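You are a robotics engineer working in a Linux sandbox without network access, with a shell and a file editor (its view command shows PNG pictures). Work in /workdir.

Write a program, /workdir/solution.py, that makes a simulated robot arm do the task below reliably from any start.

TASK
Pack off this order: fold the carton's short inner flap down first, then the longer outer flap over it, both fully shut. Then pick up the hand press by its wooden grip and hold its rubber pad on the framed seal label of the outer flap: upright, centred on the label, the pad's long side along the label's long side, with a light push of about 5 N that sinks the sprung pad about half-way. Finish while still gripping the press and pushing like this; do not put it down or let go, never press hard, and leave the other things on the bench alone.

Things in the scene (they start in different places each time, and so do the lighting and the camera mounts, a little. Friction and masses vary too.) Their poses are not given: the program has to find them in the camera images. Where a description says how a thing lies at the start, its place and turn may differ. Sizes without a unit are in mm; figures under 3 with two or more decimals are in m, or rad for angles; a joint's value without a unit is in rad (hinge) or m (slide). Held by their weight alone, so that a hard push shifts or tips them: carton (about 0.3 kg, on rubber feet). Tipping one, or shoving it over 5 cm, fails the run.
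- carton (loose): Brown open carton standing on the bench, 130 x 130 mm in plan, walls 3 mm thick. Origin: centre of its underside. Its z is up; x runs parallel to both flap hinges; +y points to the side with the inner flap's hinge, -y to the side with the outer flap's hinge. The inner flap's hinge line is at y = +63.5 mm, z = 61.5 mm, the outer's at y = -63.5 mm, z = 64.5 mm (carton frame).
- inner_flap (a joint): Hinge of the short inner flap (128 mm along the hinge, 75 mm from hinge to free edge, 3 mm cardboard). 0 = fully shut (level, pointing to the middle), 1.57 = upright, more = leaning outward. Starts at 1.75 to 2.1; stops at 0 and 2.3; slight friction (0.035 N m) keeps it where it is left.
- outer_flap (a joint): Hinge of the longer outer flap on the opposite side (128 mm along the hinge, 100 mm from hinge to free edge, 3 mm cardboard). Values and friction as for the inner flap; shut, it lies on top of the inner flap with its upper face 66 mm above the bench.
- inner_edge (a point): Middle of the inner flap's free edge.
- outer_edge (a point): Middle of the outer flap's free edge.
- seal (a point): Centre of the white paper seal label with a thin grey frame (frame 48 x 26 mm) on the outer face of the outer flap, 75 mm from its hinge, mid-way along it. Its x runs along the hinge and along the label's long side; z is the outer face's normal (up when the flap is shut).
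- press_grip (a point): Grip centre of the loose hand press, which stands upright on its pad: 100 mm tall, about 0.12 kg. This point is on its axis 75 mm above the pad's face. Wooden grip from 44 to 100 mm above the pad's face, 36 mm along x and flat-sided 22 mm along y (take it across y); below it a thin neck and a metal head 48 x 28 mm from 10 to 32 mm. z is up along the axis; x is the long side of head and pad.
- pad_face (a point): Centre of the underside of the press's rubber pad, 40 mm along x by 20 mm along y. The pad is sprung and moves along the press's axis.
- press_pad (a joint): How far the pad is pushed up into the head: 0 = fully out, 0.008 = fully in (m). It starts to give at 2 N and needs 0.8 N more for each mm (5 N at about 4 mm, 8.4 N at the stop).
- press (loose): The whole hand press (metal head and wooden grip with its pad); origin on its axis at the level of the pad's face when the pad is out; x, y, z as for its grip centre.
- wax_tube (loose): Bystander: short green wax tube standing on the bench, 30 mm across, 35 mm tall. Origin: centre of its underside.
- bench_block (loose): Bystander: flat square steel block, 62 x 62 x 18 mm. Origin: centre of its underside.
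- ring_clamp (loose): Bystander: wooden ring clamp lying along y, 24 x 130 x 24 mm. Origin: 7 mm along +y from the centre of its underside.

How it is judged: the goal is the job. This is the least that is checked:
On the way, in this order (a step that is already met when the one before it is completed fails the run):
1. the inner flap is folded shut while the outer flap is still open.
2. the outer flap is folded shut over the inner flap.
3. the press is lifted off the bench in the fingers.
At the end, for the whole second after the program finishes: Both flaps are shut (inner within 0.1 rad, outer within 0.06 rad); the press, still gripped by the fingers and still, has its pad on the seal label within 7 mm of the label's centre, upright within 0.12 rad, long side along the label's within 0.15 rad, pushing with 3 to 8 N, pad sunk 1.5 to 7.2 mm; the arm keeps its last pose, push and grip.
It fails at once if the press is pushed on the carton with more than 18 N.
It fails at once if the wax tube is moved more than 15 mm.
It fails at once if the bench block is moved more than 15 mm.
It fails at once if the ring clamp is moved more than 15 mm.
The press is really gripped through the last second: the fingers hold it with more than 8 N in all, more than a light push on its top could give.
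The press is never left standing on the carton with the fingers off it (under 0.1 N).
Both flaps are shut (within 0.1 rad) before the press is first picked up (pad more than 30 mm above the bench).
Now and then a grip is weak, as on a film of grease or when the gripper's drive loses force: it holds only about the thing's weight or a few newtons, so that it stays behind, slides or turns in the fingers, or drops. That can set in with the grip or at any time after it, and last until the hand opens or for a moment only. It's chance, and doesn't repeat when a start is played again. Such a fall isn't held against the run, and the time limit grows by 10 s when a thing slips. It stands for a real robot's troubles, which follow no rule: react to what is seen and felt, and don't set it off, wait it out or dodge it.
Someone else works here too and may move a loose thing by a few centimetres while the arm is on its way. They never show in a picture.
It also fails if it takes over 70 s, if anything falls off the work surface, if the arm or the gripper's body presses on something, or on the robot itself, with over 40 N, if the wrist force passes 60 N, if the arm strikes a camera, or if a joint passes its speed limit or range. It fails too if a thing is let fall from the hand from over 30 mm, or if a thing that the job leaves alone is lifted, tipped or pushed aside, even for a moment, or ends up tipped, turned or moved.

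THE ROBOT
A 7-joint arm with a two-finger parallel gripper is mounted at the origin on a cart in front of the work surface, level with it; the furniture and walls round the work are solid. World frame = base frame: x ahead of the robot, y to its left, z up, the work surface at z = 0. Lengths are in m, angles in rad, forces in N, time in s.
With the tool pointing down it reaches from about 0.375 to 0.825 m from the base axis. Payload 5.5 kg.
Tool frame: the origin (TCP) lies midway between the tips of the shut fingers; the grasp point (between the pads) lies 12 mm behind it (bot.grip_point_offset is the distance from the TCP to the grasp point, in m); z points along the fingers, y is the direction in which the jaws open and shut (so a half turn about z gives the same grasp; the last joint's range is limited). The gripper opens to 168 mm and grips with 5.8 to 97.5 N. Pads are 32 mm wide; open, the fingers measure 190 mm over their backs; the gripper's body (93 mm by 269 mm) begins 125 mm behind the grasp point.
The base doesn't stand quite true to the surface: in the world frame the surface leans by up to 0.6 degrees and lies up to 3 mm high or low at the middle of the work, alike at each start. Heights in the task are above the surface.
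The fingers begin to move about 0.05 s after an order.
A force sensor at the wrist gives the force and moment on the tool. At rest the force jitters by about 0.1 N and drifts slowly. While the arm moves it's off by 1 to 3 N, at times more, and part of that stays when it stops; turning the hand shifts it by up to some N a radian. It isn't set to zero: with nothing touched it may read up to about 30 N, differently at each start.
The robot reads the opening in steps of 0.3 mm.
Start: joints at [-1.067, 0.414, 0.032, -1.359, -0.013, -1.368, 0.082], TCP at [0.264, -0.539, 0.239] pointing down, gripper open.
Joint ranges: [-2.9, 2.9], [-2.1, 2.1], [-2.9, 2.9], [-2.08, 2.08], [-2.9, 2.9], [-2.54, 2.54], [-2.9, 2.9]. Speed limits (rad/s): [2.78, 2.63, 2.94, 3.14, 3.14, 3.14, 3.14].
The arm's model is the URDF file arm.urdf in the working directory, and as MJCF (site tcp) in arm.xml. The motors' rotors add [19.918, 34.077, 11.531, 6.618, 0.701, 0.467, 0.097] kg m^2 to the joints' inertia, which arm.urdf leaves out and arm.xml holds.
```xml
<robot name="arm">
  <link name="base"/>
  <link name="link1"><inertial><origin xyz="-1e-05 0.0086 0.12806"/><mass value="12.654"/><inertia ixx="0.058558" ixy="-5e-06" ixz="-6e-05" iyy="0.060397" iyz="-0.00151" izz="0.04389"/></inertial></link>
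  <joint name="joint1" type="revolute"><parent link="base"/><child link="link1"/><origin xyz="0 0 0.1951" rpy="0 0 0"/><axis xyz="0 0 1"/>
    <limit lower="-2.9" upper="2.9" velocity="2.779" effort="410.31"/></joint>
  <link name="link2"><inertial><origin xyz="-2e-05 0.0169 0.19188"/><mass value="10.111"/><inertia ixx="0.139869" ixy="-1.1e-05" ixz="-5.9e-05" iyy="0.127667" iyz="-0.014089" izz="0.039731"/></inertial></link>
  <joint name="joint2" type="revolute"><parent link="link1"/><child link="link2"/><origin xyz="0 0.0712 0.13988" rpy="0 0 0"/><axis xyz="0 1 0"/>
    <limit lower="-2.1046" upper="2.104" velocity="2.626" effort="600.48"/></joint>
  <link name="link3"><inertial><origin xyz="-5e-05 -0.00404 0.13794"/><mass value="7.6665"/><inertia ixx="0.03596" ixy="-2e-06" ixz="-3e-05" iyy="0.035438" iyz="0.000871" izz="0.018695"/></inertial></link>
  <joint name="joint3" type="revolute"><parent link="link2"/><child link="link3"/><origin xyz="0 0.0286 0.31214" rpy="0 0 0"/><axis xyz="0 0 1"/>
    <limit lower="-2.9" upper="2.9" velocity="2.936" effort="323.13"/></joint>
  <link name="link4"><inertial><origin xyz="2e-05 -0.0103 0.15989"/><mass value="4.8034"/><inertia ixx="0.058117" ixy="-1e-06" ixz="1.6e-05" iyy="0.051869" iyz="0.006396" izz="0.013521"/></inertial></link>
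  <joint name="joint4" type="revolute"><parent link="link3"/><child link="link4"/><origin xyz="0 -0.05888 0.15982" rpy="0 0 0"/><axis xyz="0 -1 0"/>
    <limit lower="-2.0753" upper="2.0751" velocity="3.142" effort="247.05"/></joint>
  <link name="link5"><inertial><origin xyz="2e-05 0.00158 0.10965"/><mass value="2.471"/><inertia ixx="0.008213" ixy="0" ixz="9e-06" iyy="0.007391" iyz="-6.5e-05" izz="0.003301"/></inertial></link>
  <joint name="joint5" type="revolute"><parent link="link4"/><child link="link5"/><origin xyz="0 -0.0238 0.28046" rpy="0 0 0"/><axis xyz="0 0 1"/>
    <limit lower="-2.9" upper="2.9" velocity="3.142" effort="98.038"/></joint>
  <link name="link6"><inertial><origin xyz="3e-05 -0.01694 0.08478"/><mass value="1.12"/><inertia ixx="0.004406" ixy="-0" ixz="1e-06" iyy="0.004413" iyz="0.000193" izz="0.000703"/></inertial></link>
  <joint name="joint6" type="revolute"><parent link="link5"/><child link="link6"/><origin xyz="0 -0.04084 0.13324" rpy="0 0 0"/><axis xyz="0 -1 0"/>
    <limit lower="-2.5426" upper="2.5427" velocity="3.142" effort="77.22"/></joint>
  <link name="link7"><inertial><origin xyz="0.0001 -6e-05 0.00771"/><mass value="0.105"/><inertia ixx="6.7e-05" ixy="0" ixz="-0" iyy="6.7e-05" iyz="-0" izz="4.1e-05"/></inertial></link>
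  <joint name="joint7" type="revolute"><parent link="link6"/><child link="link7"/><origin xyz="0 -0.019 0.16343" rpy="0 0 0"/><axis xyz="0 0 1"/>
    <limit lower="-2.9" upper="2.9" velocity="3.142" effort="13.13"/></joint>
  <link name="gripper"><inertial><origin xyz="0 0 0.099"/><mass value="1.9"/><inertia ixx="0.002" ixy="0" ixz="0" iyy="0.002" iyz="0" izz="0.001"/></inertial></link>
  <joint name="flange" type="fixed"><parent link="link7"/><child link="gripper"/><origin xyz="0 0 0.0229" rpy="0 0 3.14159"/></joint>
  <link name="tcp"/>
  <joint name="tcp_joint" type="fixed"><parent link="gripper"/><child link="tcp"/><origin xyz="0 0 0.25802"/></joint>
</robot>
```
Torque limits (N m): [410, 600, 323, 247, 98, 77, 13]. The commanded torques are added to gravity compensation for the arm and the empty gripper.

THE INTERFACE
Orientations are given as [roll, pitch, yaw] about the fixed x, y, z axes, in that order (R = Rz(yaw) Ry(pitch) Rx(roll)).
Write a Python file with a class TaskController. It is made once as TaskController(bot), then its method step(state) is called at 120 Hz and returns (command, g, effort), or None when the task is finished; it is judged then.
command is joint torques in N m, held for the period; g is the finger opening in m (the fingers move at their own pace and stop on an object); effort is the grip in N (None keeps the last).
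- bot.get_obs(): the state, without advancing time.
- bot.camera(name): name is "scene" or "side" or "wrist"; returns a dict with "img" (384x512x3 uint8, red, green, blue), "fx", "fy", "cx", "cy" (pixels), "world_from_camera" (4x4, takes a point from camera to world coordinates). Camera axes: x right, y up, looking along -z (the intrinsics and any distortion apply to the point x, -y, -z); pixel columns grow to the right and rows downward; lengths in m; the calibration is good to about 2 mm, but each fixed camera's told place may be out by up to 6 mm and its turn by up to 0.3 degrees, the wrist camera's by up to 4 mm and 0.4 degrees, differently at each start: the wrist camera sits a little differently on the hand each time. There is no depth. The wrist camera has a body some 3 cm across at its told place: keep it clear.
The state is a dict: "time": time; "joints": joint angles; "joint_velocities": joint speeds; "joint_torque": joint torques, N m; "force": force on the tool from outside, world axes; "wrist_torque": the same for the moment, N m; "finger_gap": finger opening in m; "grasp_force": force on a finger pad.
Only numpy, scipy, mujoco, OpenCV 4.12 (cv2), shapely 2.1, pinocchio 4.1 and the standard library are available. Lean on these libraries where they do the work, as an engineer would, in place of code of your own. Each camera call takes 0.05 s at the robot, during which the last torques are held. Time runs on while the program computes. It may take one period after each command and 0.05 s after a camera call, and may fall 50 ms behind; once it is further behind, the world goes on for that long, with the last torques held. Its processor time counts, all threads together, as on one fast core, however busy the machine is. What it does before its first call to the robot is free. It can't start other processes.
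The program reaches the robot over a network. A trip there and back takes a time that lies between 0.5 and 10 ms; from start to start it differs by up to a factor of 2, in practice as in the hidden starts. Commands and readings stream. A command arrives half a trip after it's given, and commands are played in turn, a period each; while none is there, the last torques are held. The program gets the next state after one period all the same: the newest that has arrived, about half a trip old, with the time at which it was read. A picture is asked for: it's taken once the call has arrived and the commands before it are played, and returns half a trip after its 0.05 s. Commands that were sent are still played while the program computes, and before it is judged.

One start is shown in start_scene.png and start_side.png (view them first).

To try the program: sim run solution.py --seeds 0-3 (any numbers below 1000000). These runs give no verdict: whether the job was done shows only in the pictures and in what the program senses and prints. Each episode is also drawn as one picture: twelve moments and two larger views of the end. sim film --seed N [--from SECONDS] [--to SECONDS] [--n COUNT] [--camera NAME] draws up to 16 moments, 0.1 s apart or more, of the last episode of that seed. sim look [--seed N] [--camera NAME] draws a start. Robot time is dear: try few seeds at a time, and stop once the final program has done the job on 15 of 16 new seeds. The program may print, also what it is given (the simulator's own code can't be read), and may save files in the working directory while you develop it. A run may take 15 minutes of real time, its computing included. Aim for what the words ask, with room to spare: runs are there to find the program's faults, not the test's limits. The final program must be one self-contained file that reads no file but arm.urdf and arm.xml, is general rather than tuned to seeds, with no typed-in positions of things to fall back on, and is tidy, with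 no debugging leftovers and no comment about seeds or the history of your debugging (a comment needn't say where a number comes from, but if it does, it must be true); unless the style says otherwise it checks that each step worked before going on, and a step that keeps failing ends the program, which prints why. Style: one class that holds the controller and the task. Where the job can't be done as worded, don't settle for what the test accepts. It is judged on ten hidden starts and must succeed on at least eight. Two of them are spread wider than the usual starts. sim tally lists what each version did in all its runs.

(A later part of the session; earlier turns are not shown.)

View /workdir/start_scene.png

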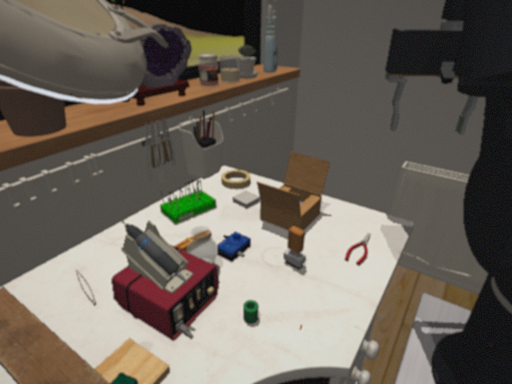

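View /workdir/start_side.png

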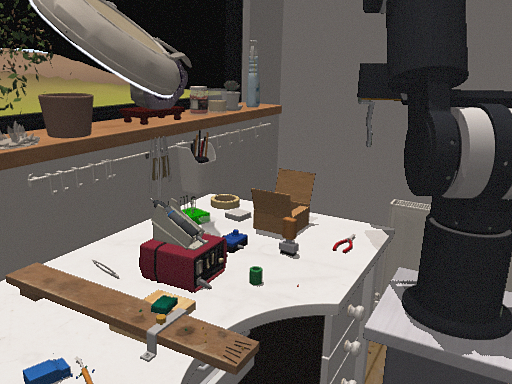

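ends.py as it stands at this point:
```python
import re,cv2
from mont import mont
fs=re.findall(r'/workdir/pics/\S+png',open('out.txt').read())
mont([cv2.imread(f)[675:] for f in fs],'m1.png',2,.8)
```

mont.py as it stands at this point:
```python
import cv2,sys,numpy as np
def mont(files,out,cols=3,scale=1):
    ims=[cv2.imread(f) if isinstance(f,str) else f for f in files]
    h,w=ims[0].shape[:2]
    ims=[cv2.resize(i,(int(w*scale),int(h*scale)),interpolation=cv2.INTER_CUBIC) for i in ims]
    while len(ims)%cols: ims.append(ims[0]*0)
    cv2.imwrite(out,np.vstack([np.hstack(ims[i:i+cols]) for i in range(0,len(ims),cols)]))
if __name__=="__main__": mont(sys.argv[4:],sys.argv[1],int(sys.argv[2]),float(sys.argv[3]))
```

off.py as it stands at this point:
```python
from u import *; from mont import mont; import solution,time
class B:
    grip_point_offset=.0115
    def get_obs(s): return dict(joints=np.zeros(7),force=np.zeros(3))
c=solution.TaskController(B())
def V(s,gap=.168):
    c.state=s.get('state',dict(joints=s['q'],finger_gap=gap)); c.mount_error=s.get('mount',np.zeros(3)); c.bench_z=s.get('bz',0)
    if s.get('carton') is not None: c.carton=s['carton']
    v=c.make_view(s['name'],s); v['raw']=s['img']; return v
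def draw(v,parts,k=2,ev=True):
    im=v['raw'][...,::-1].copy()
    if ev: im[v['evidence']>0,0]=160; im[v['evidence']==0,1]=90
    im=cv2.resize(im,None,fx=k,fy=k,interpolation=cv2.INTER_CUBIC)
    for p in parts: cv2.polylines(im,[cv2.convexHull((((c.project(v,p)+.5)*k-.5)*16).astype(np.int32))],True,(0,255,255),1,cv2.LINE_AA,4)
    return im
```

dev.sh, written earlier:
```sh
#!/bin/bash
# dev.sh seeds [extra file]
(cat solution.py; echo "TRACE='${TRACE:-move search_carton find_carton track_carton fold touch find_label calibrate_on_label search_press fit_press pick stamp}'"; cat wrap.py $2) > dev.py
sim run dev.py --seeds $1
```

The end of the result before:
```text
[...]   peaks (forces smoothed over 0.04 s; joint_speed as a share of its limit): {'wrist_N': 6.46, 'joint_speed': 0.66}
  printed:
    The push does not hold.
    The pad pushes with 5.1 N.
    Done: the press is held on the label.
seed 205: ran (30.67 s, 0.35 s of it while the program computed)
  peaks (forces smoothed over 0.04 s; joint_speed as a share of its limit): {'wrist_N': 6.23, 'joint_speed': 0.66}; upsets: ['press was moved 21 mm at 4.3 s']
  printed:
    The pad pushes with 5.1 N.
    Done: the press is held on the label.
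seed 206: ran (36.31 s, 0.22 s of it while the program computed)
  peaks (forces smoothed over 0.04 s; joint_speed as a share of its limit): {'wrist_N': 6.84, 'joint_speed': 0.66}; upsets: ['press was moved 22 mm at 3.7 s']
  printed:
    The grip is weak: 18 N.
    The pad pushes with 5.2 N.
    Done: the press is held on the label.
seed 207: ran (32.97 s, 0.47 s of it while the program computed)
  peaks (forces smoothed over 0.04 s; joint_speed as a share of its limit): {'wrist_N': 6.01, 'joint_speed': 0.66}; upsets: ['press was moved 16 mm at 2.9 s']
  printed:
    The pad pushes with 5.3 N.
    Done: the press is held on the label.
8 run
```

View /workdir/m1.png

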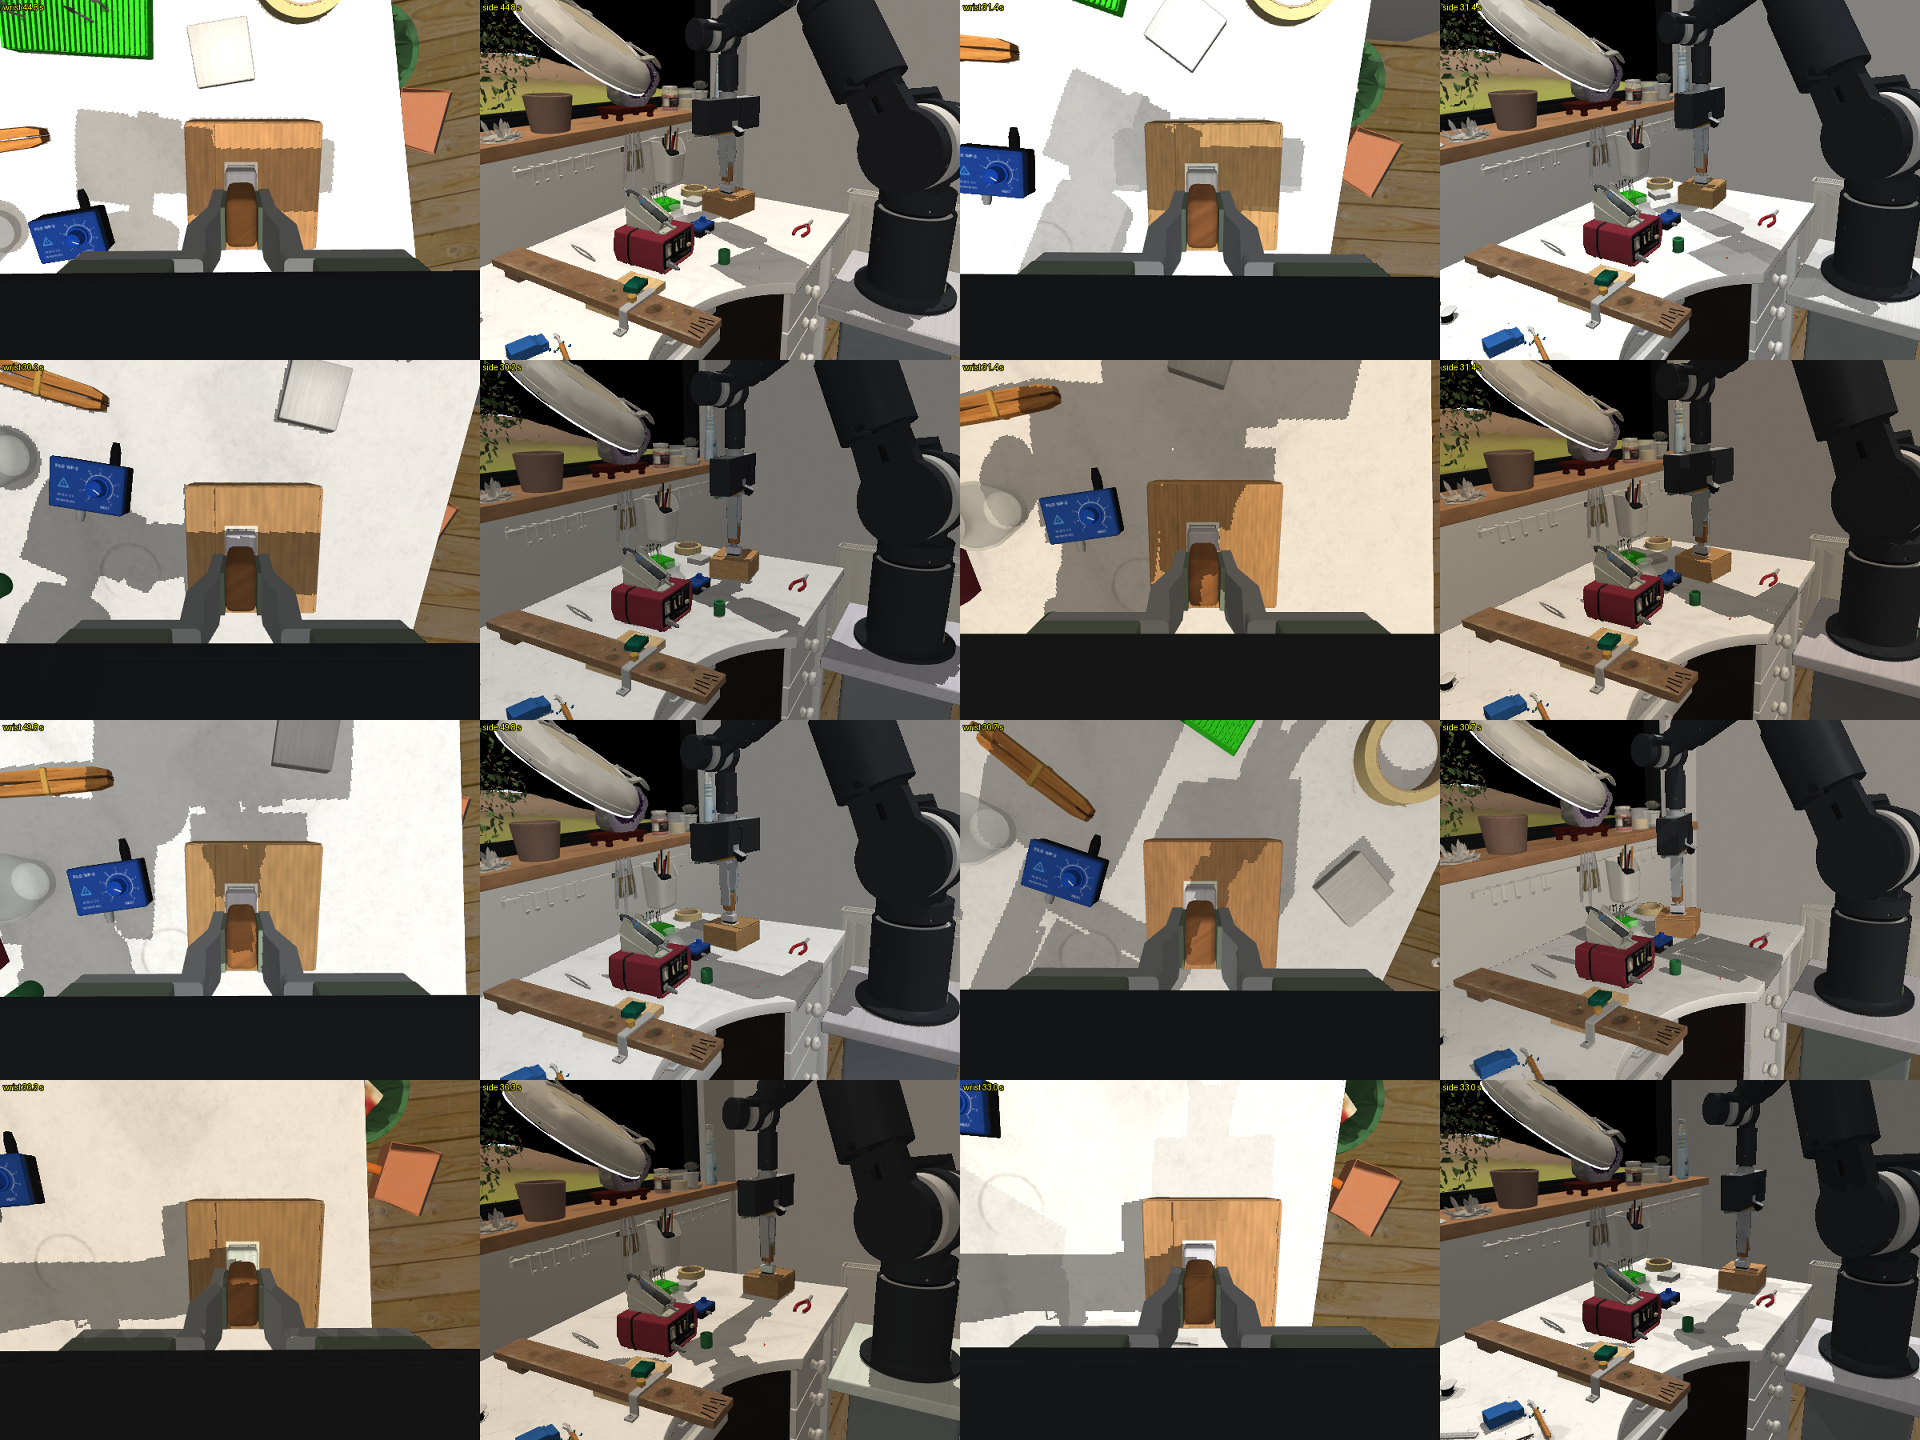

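```bash
cd /workdir; sim run solution.py --seeds 208-215 | tee out.txt | grep -v drawn; python3 ends.py; md5sum solution.py; sim tally | tail -4; grep -n "#" solution.py | cut -c1-130; wc -l solution.py
```

View /workdir/m1.png

```text
seed 208: ran (32.46 s, 0.23 s of it while the program computed)
  peaks (forces smoothed over 0.04 s; joint_speed as a share of its limit): {'wrist_N': 6.3, 'joint_speed': 0.66}
  printed:
    The pad pushes with 5.0 N.
    Done: the press is held on the label.
seed 209: ran (30.37 s, 0.28 s of it while the program computed)
  peaks (forces smoothed over 0.04 s; joint_speed as a share of its limit): {'wrist_N': 6.81, 'joint_speed': 0.66}
  printed:
    The pad pushes with 5.2 N.
    Done: the press is held on the label.
seed 210: ran (29.16 s, 0.22 s of it while the program computed)
  peaks (forces smoothed over 0.04 s; joint_speed as a share of its limit): {'wrist_N': 5.9, 'joint_speed': 0.66}; upsets: ['press was moved 23 mm at 4.2 s']
  printed:
    The pad pushes with 5.1 N.
    Done: the press is held on the label.
seed 211: ran (31.64 s, 0.41 s of it while the program computed)
  peaks (forces smoothed over 0.04 s; joint_speed as a share of its limit): {'wrist_N': 5.32, 'joint_speed': 0.66}; upsets: ['press was moved 22 mm at 18.2 s']
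  printed:
    The pad pushes with 5.2 N.
    Done: the press is held on the label.
seed 212: ran (30.14 s, 0.39 s of it while the program computed)
  peaks (forces smoothed over 0.04 s; joint_speed as a share of its limit): {'wrist_N': 6.56, 'joint_speed': 0.66}
  printed:
    The pad pushes with 5.1 N.
    Done: the press is held on the label.
seed 213: ran (30.82 s, 0.39 s of it while the program computed)
  peaks (forces smoothed over 0.04 s; joint_speed as a share of its limit): {'wrist_N': 7.39, 'joint_speed': 0.66}
  printed:
    The pad pushes with 5.0 N.
    Done: the press is held on the label.
seed 214: ran (29.78 s, 0.38 s of it while the program computed)
  peaks (forces smoothed over 0.04 s; joint_speed as a share of its limit): {'wrist_N': 6.81, 'joint_speed': 0.66}; upsets: ['press was moved 24 mm at 2.7 s']
  printed:
    The pad pushes with 5.0 N.
    Done: the press is held on the label.
seed 215: ran (58.36 s, 0.8 s of it while the program computed)
  peaks (forces smoothed over 0.04 s; joint_speed as a share of its limit): {'wrist_N': 5.82, 'joint_speed': 0.66}; upsets: ['press was moved 25 mm at 3.0 s']
  printed:
    The push does not hold.
    The pad pushes with 5.0 N.
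    Done: the press is held on the label.
8 run
8f64e553fec00405f05ceac7a84bae6e  solution.py
version 10, dev.py: 2 runs, on seeds 4-5; peak wrist force 8 N, highest fall 0 mm, largest shift of a thing to be left alone 0 mm
version 11, solution.py: 8 runs, on seeds 100-107; peak wrist force 8 N, highest fall 0 mm, largest shift of a thing to be left alone 0 mm
version 12, dev.py: 1 runs, on seeds 106; peak wrist force 6 N, highest fall 0 mm, largest shift of a thing to be left alone 0 mm
version 13, solution.py as it stands: 17 runs, on seeds 106,200-215; peak wrist force 8 N, highest fall 0 mm, largest shift of a thing to be left alone 0 mm
14:# Arm and gripper.
19:LAMP_Y = 0.16  # To the left of this, the bench lamp hangs in the wrist's way.
22:USUAL_YAW = -0.3  # keeps the wrist camera outward and a little away from the lamp
24:WRIST_VIEW_ROWS = 275  # The gripper's body fills the wrist picture below this row.
26:# Least saturation of brown: the usual value, then others to try, as sheen and haze change it.
29:# Carton. A flap is (side of the carton, hinge height, length, radius at which it is pushed).
36:LABEL_PAPER = (0.033, 0.055)  # the frame and its white margin
38:# Press.
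45:HOVER = 0.128  # of the TCP above the surface on which the press rests
46:CARRY_HEIGHT = 0.155  # of the TCP: the pad clears the lid and the gripper passes under the lamp
47:GRIP_ROW_COUNT = 70  # rows of the wrist picture that the held grip spans
48:ROWS_PER_SLIDE = (-300, -690)  # rows per metre, for the grip's lower and upper end
49:# Ways in which the press can rest, as (rotation, height of its grip): upright, on edge, flat.
70:        self.load = 0.0  # downward force that the parked arm exerts
72:        self.hold_height = GRIP_HEIGHT - bot.grip_point_offset  # of the TCP above the pad
74:        self.slide = 0.0  # of the press, downward in the fingers
76:        self.mount_error = np.zeros(3)  # of the wrist camera, in the tool frame
78:        self.carton = None  # x, y, yaw, inner flap angle, outer flap angle
93:    # ------------------------------------------------------------------ task
197:        if fallen:  # Look under the hand first, then behind it.
249:        # The grip's upper end cannot be told from the lid or anything else brown behind it.
350:        # The hand is to lean to the robot's right, away from the lamp, so the grip has to point there.
386:    # ---------------------------------------------------------------- vision
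410:        # Take out the haze, and the light's tint as shown by the brighter grey things.
421:        # Evidence is +1 where brown, -1 where not, and 0 where the hand is in the way.
544:        for row, inward in zip(ends[:, 1].astype(int), (1, -1)):  # the sharpest step from grey to brown
559:            self.fill(rest["evidence"], self.project(view, carton), 0.25)  # Brown says little there.
569:        if view["brown"].any():  # Against the carton, the wood is the redder brown.
621:        if press[2, 2] < 0.5:  # The black pad tells which way round it lies.
638:    # -------------------------------------------------------------- geometry
708:    # ---------------------------------------------------------------- motion
715:        if self.parked:  # Joint friction holds the arm, however long the torques stay unchanged.
765:            # With these signs the hand turns through yaw 0 and does not wind up the last joint.
854 solution.py
```

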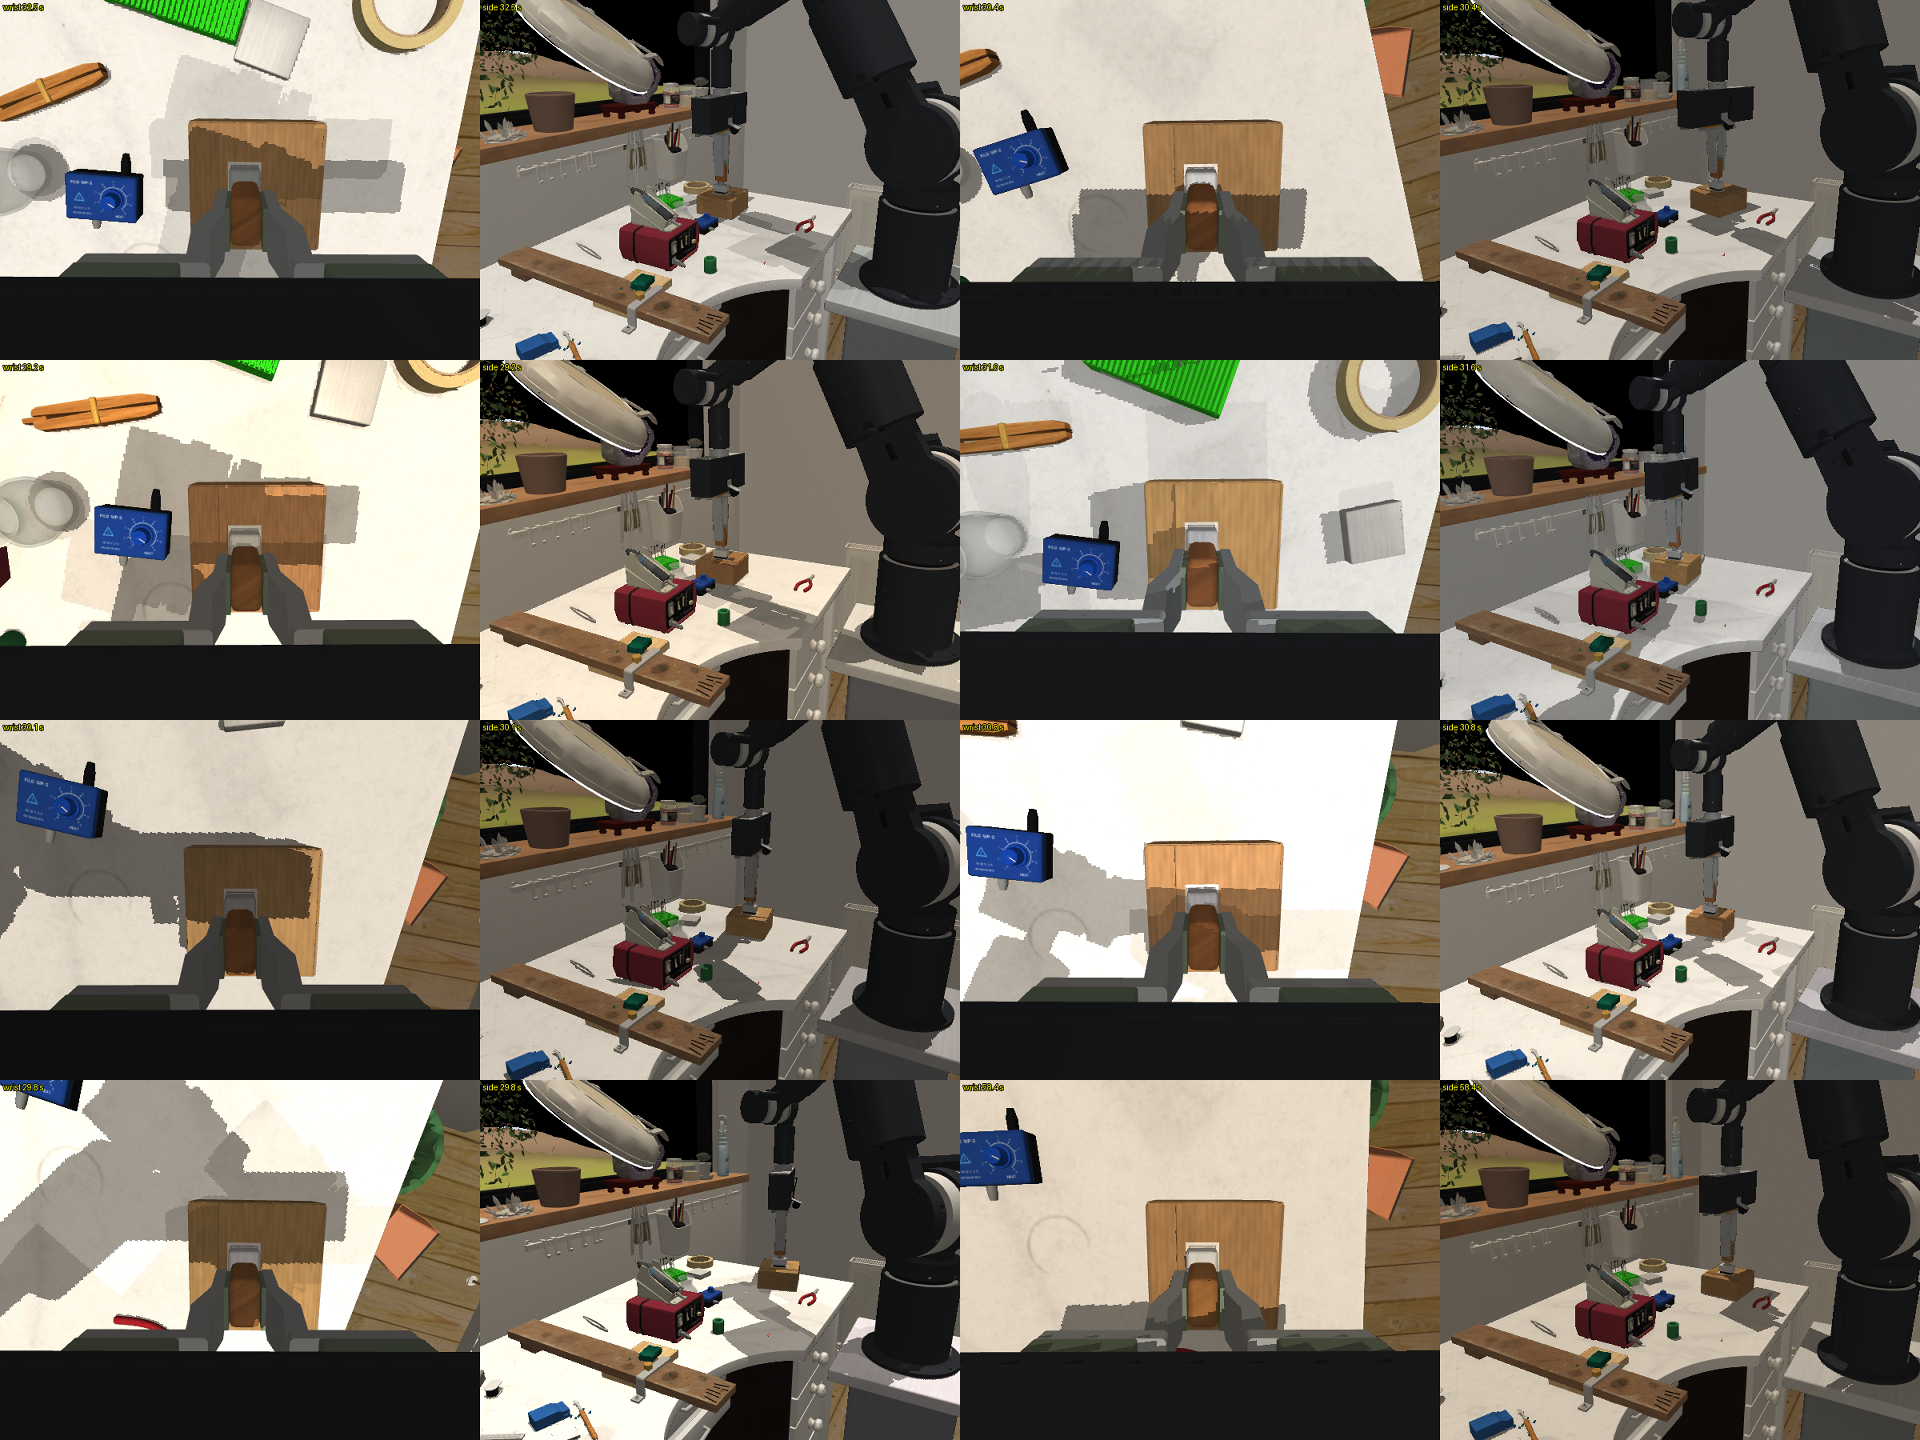

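```bash
cd /workdir; A=$(sim film --seed 215 --from 27 --to 50 --n 16 --camera scene | grep -o '/\S*png'); B=$(sim film --seed 204 --from 26 --to 42 --n 16 --camera scene | grep -o '/\S*png'); python3 mont.py m1.png 2 0.85 $A $B; mkdir -p dev; mv core.py probe0.py idn.py kin.py off.py smudge.py srch.py t_*.py u.py v1.py wrap.py dev.py dev.sh ends.py mont.py out*.txt looks.txt m2.png data dev/; ls
```

View /workdir/m1.png

```text
arm.urdf
arm.xml
dev
m1.png
pics
solution.py
start_scene.png
start_side.png
```

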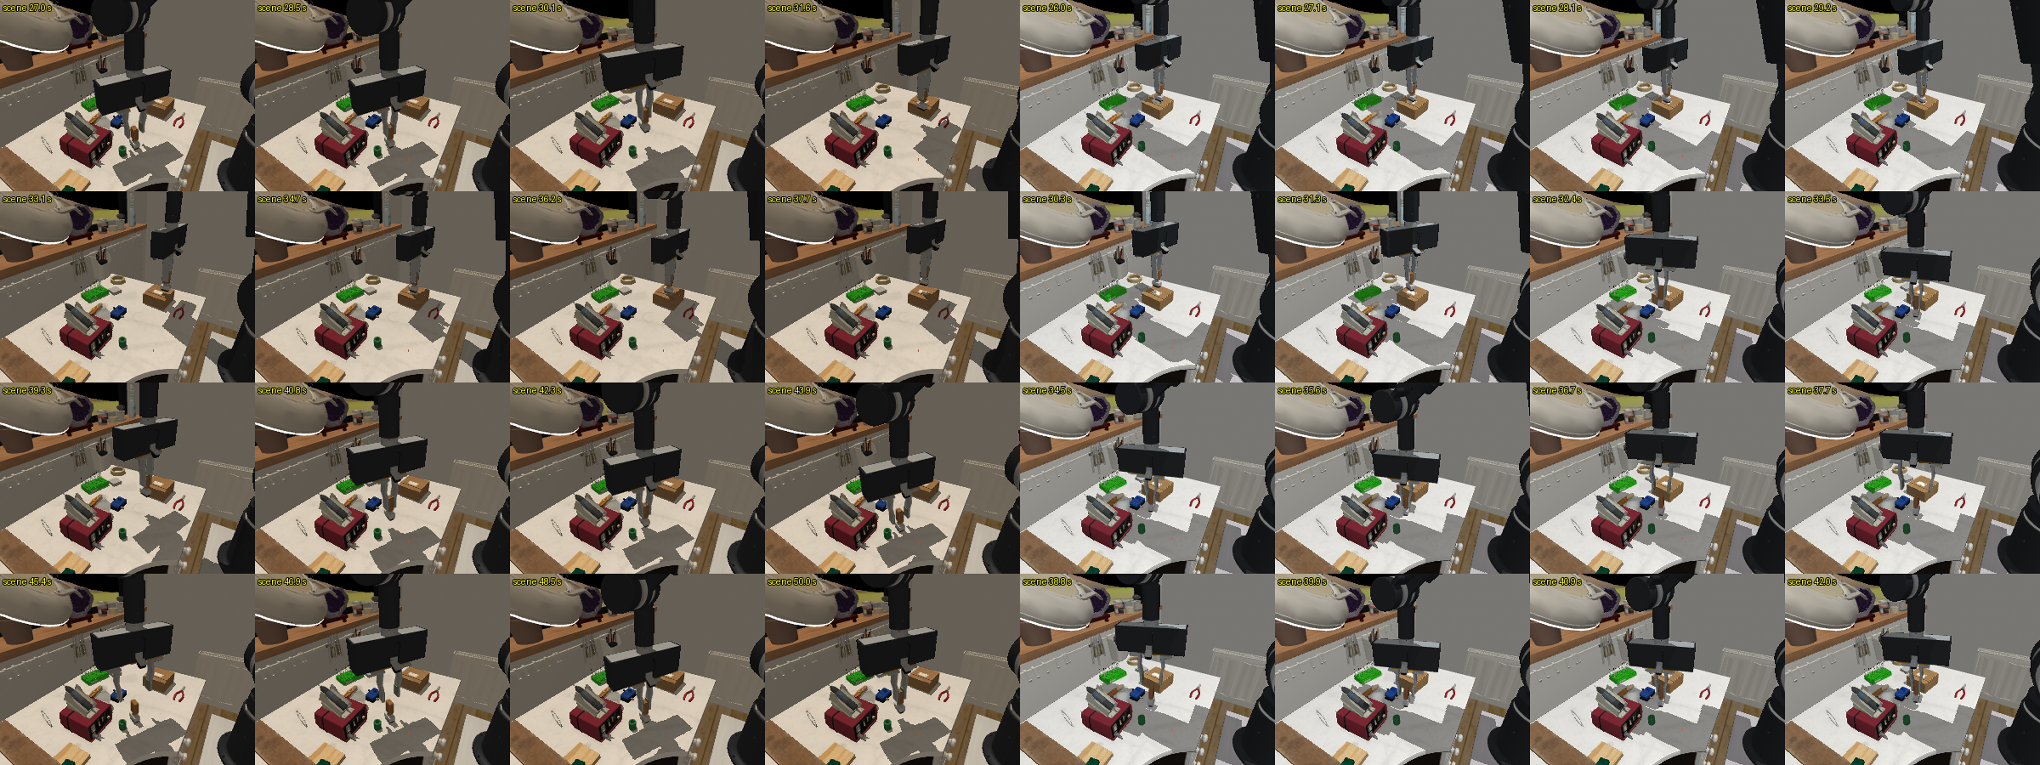

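```bash
cd /workdir; rm m1.png; cp $(sim film --seed 215 --from 12 --to 27 --n 16 --camera scene | grep -o '/\S*png') dev/m1.png
```

View /workdir/dev/m1.png

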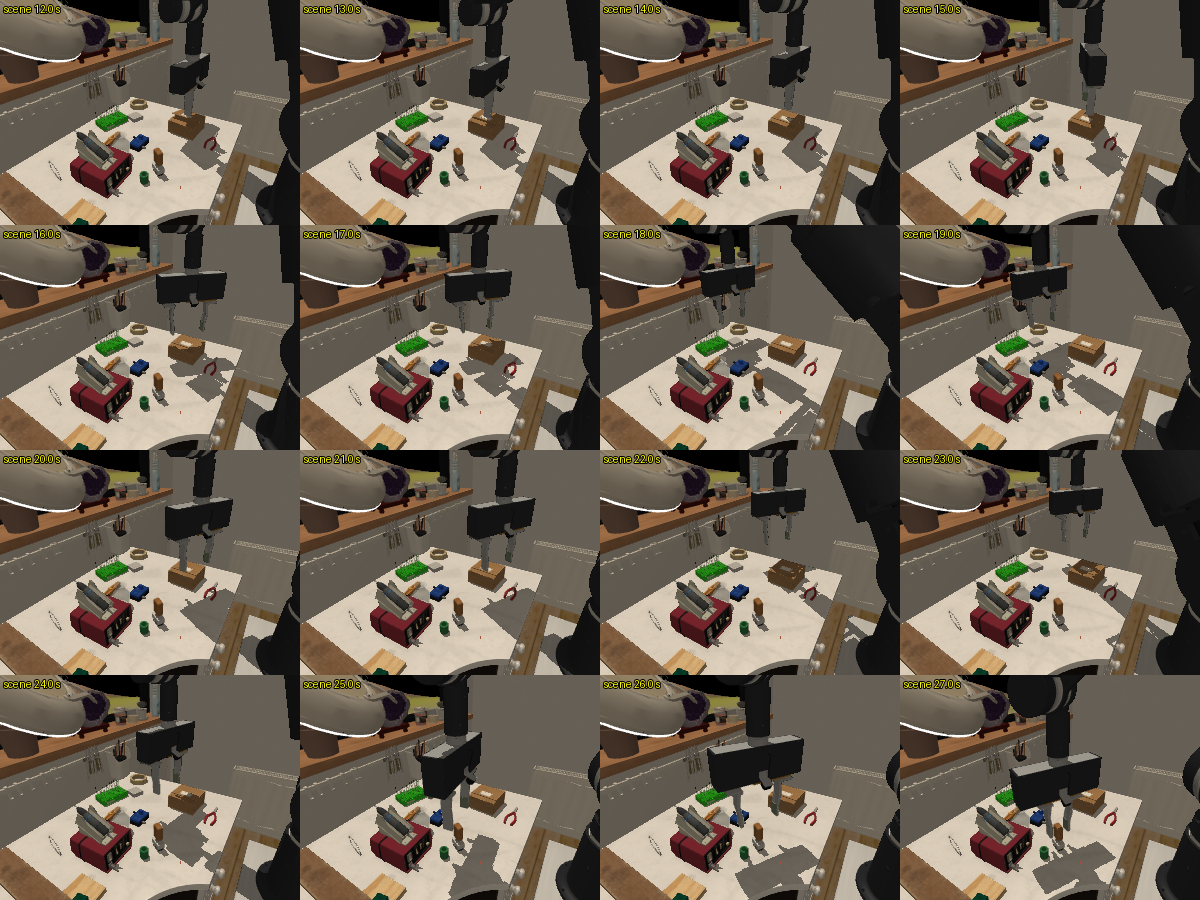

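```bash
cd /workdir; A=$(sim look --seed 215 --camera scene | grep -o '/\S*png'); B=$(sim look --seed 215 --camera side | grep -o '/\S*png'); PYTHONDONTWRITEBYTECODE=1 PYTHONPATH=dev:. python3 -c "
from off import *
log,sh=pickle.load(open('dev/data/r85024.pkl','rb'));ims=[]
for f in ('$A','$B'):
    im=cv2.imread(f);v=V(dict(sh[0],img=im[...,::-1]));k=im.copy();k[v['brown']]=(255,0,255)
    ims+=[im[140:330,170:400],k[140:330,170:400]]
mont(ims,'dev/m1.png',4,2.2)"; md5sum solution.py; sim tally | tail -1
```

View /workdir/dev/m1.png

```text
8f64e553fec00405f05ceac7a84bae6e  solution.py
version 13, solution.py as it stands: 17 runs, on seeds 106,200-215; peak wrist force 8 N, highest fall 0 mm, largest shift of a thing to be left alone 0 mm
Traceback (most recent call last):
  File "<string>", line 2, in <module>
    from off import *
  File "/workdir/dev/off.py", line 1, in <module>
    from u import *; from mont import mont; import solution,time
    ^^^^^^^^^^^^^^^
  File "/workdir/dev/u.py", line 1, in <module>
    import numpy as np, pickle, cv2, mujoco
ModuleNotFoundError: No module named 'cv2'
```

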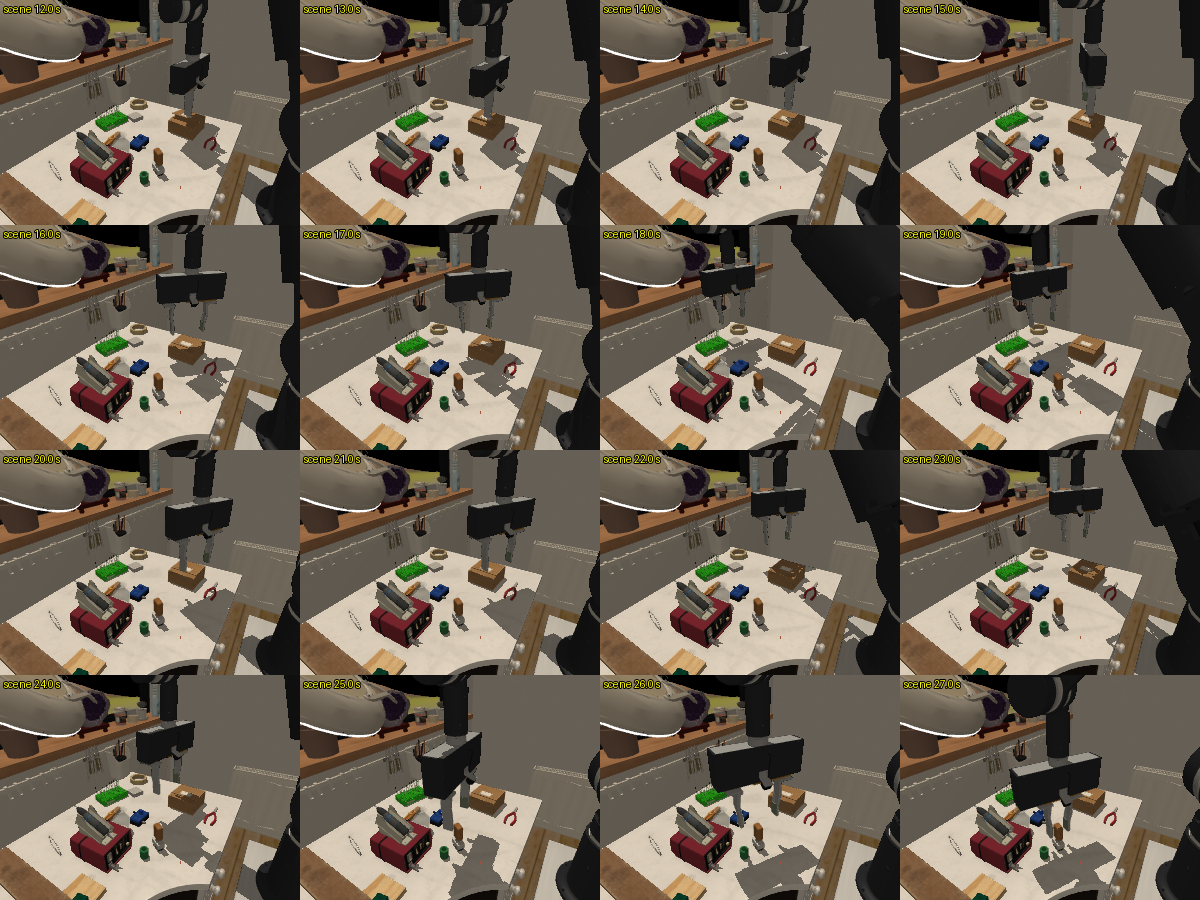

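```bash
cd /workdir; set -- $(ls -tr pics/look_*.png | tail -2); python3 -B -c "
import sys; sys.path.insert(0,'dev')
from off import *
log,sh=pickle.load(open('dev/data/r85024.pkl','rb'));ims=[]
for f in ('$1','$2'):
    im=cv2.imread(f);v=V(dict(sh[0],img=im[...,::-1]));k=im.copy();k[v['brown']]=(255,0,255)
    ims+=[im[140:330,170:400],k[140:330,170:400]]
mont(ims,'dev/m3.png',4,2.2)"
```

View /workdir/dev/m3.png

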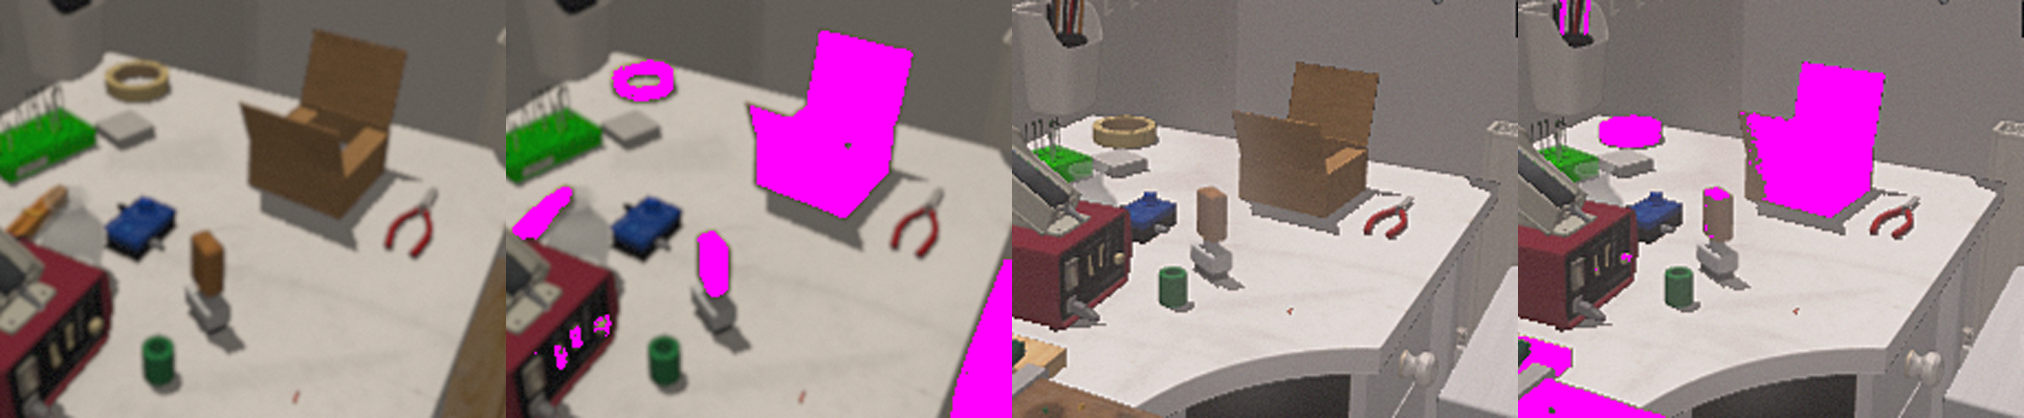

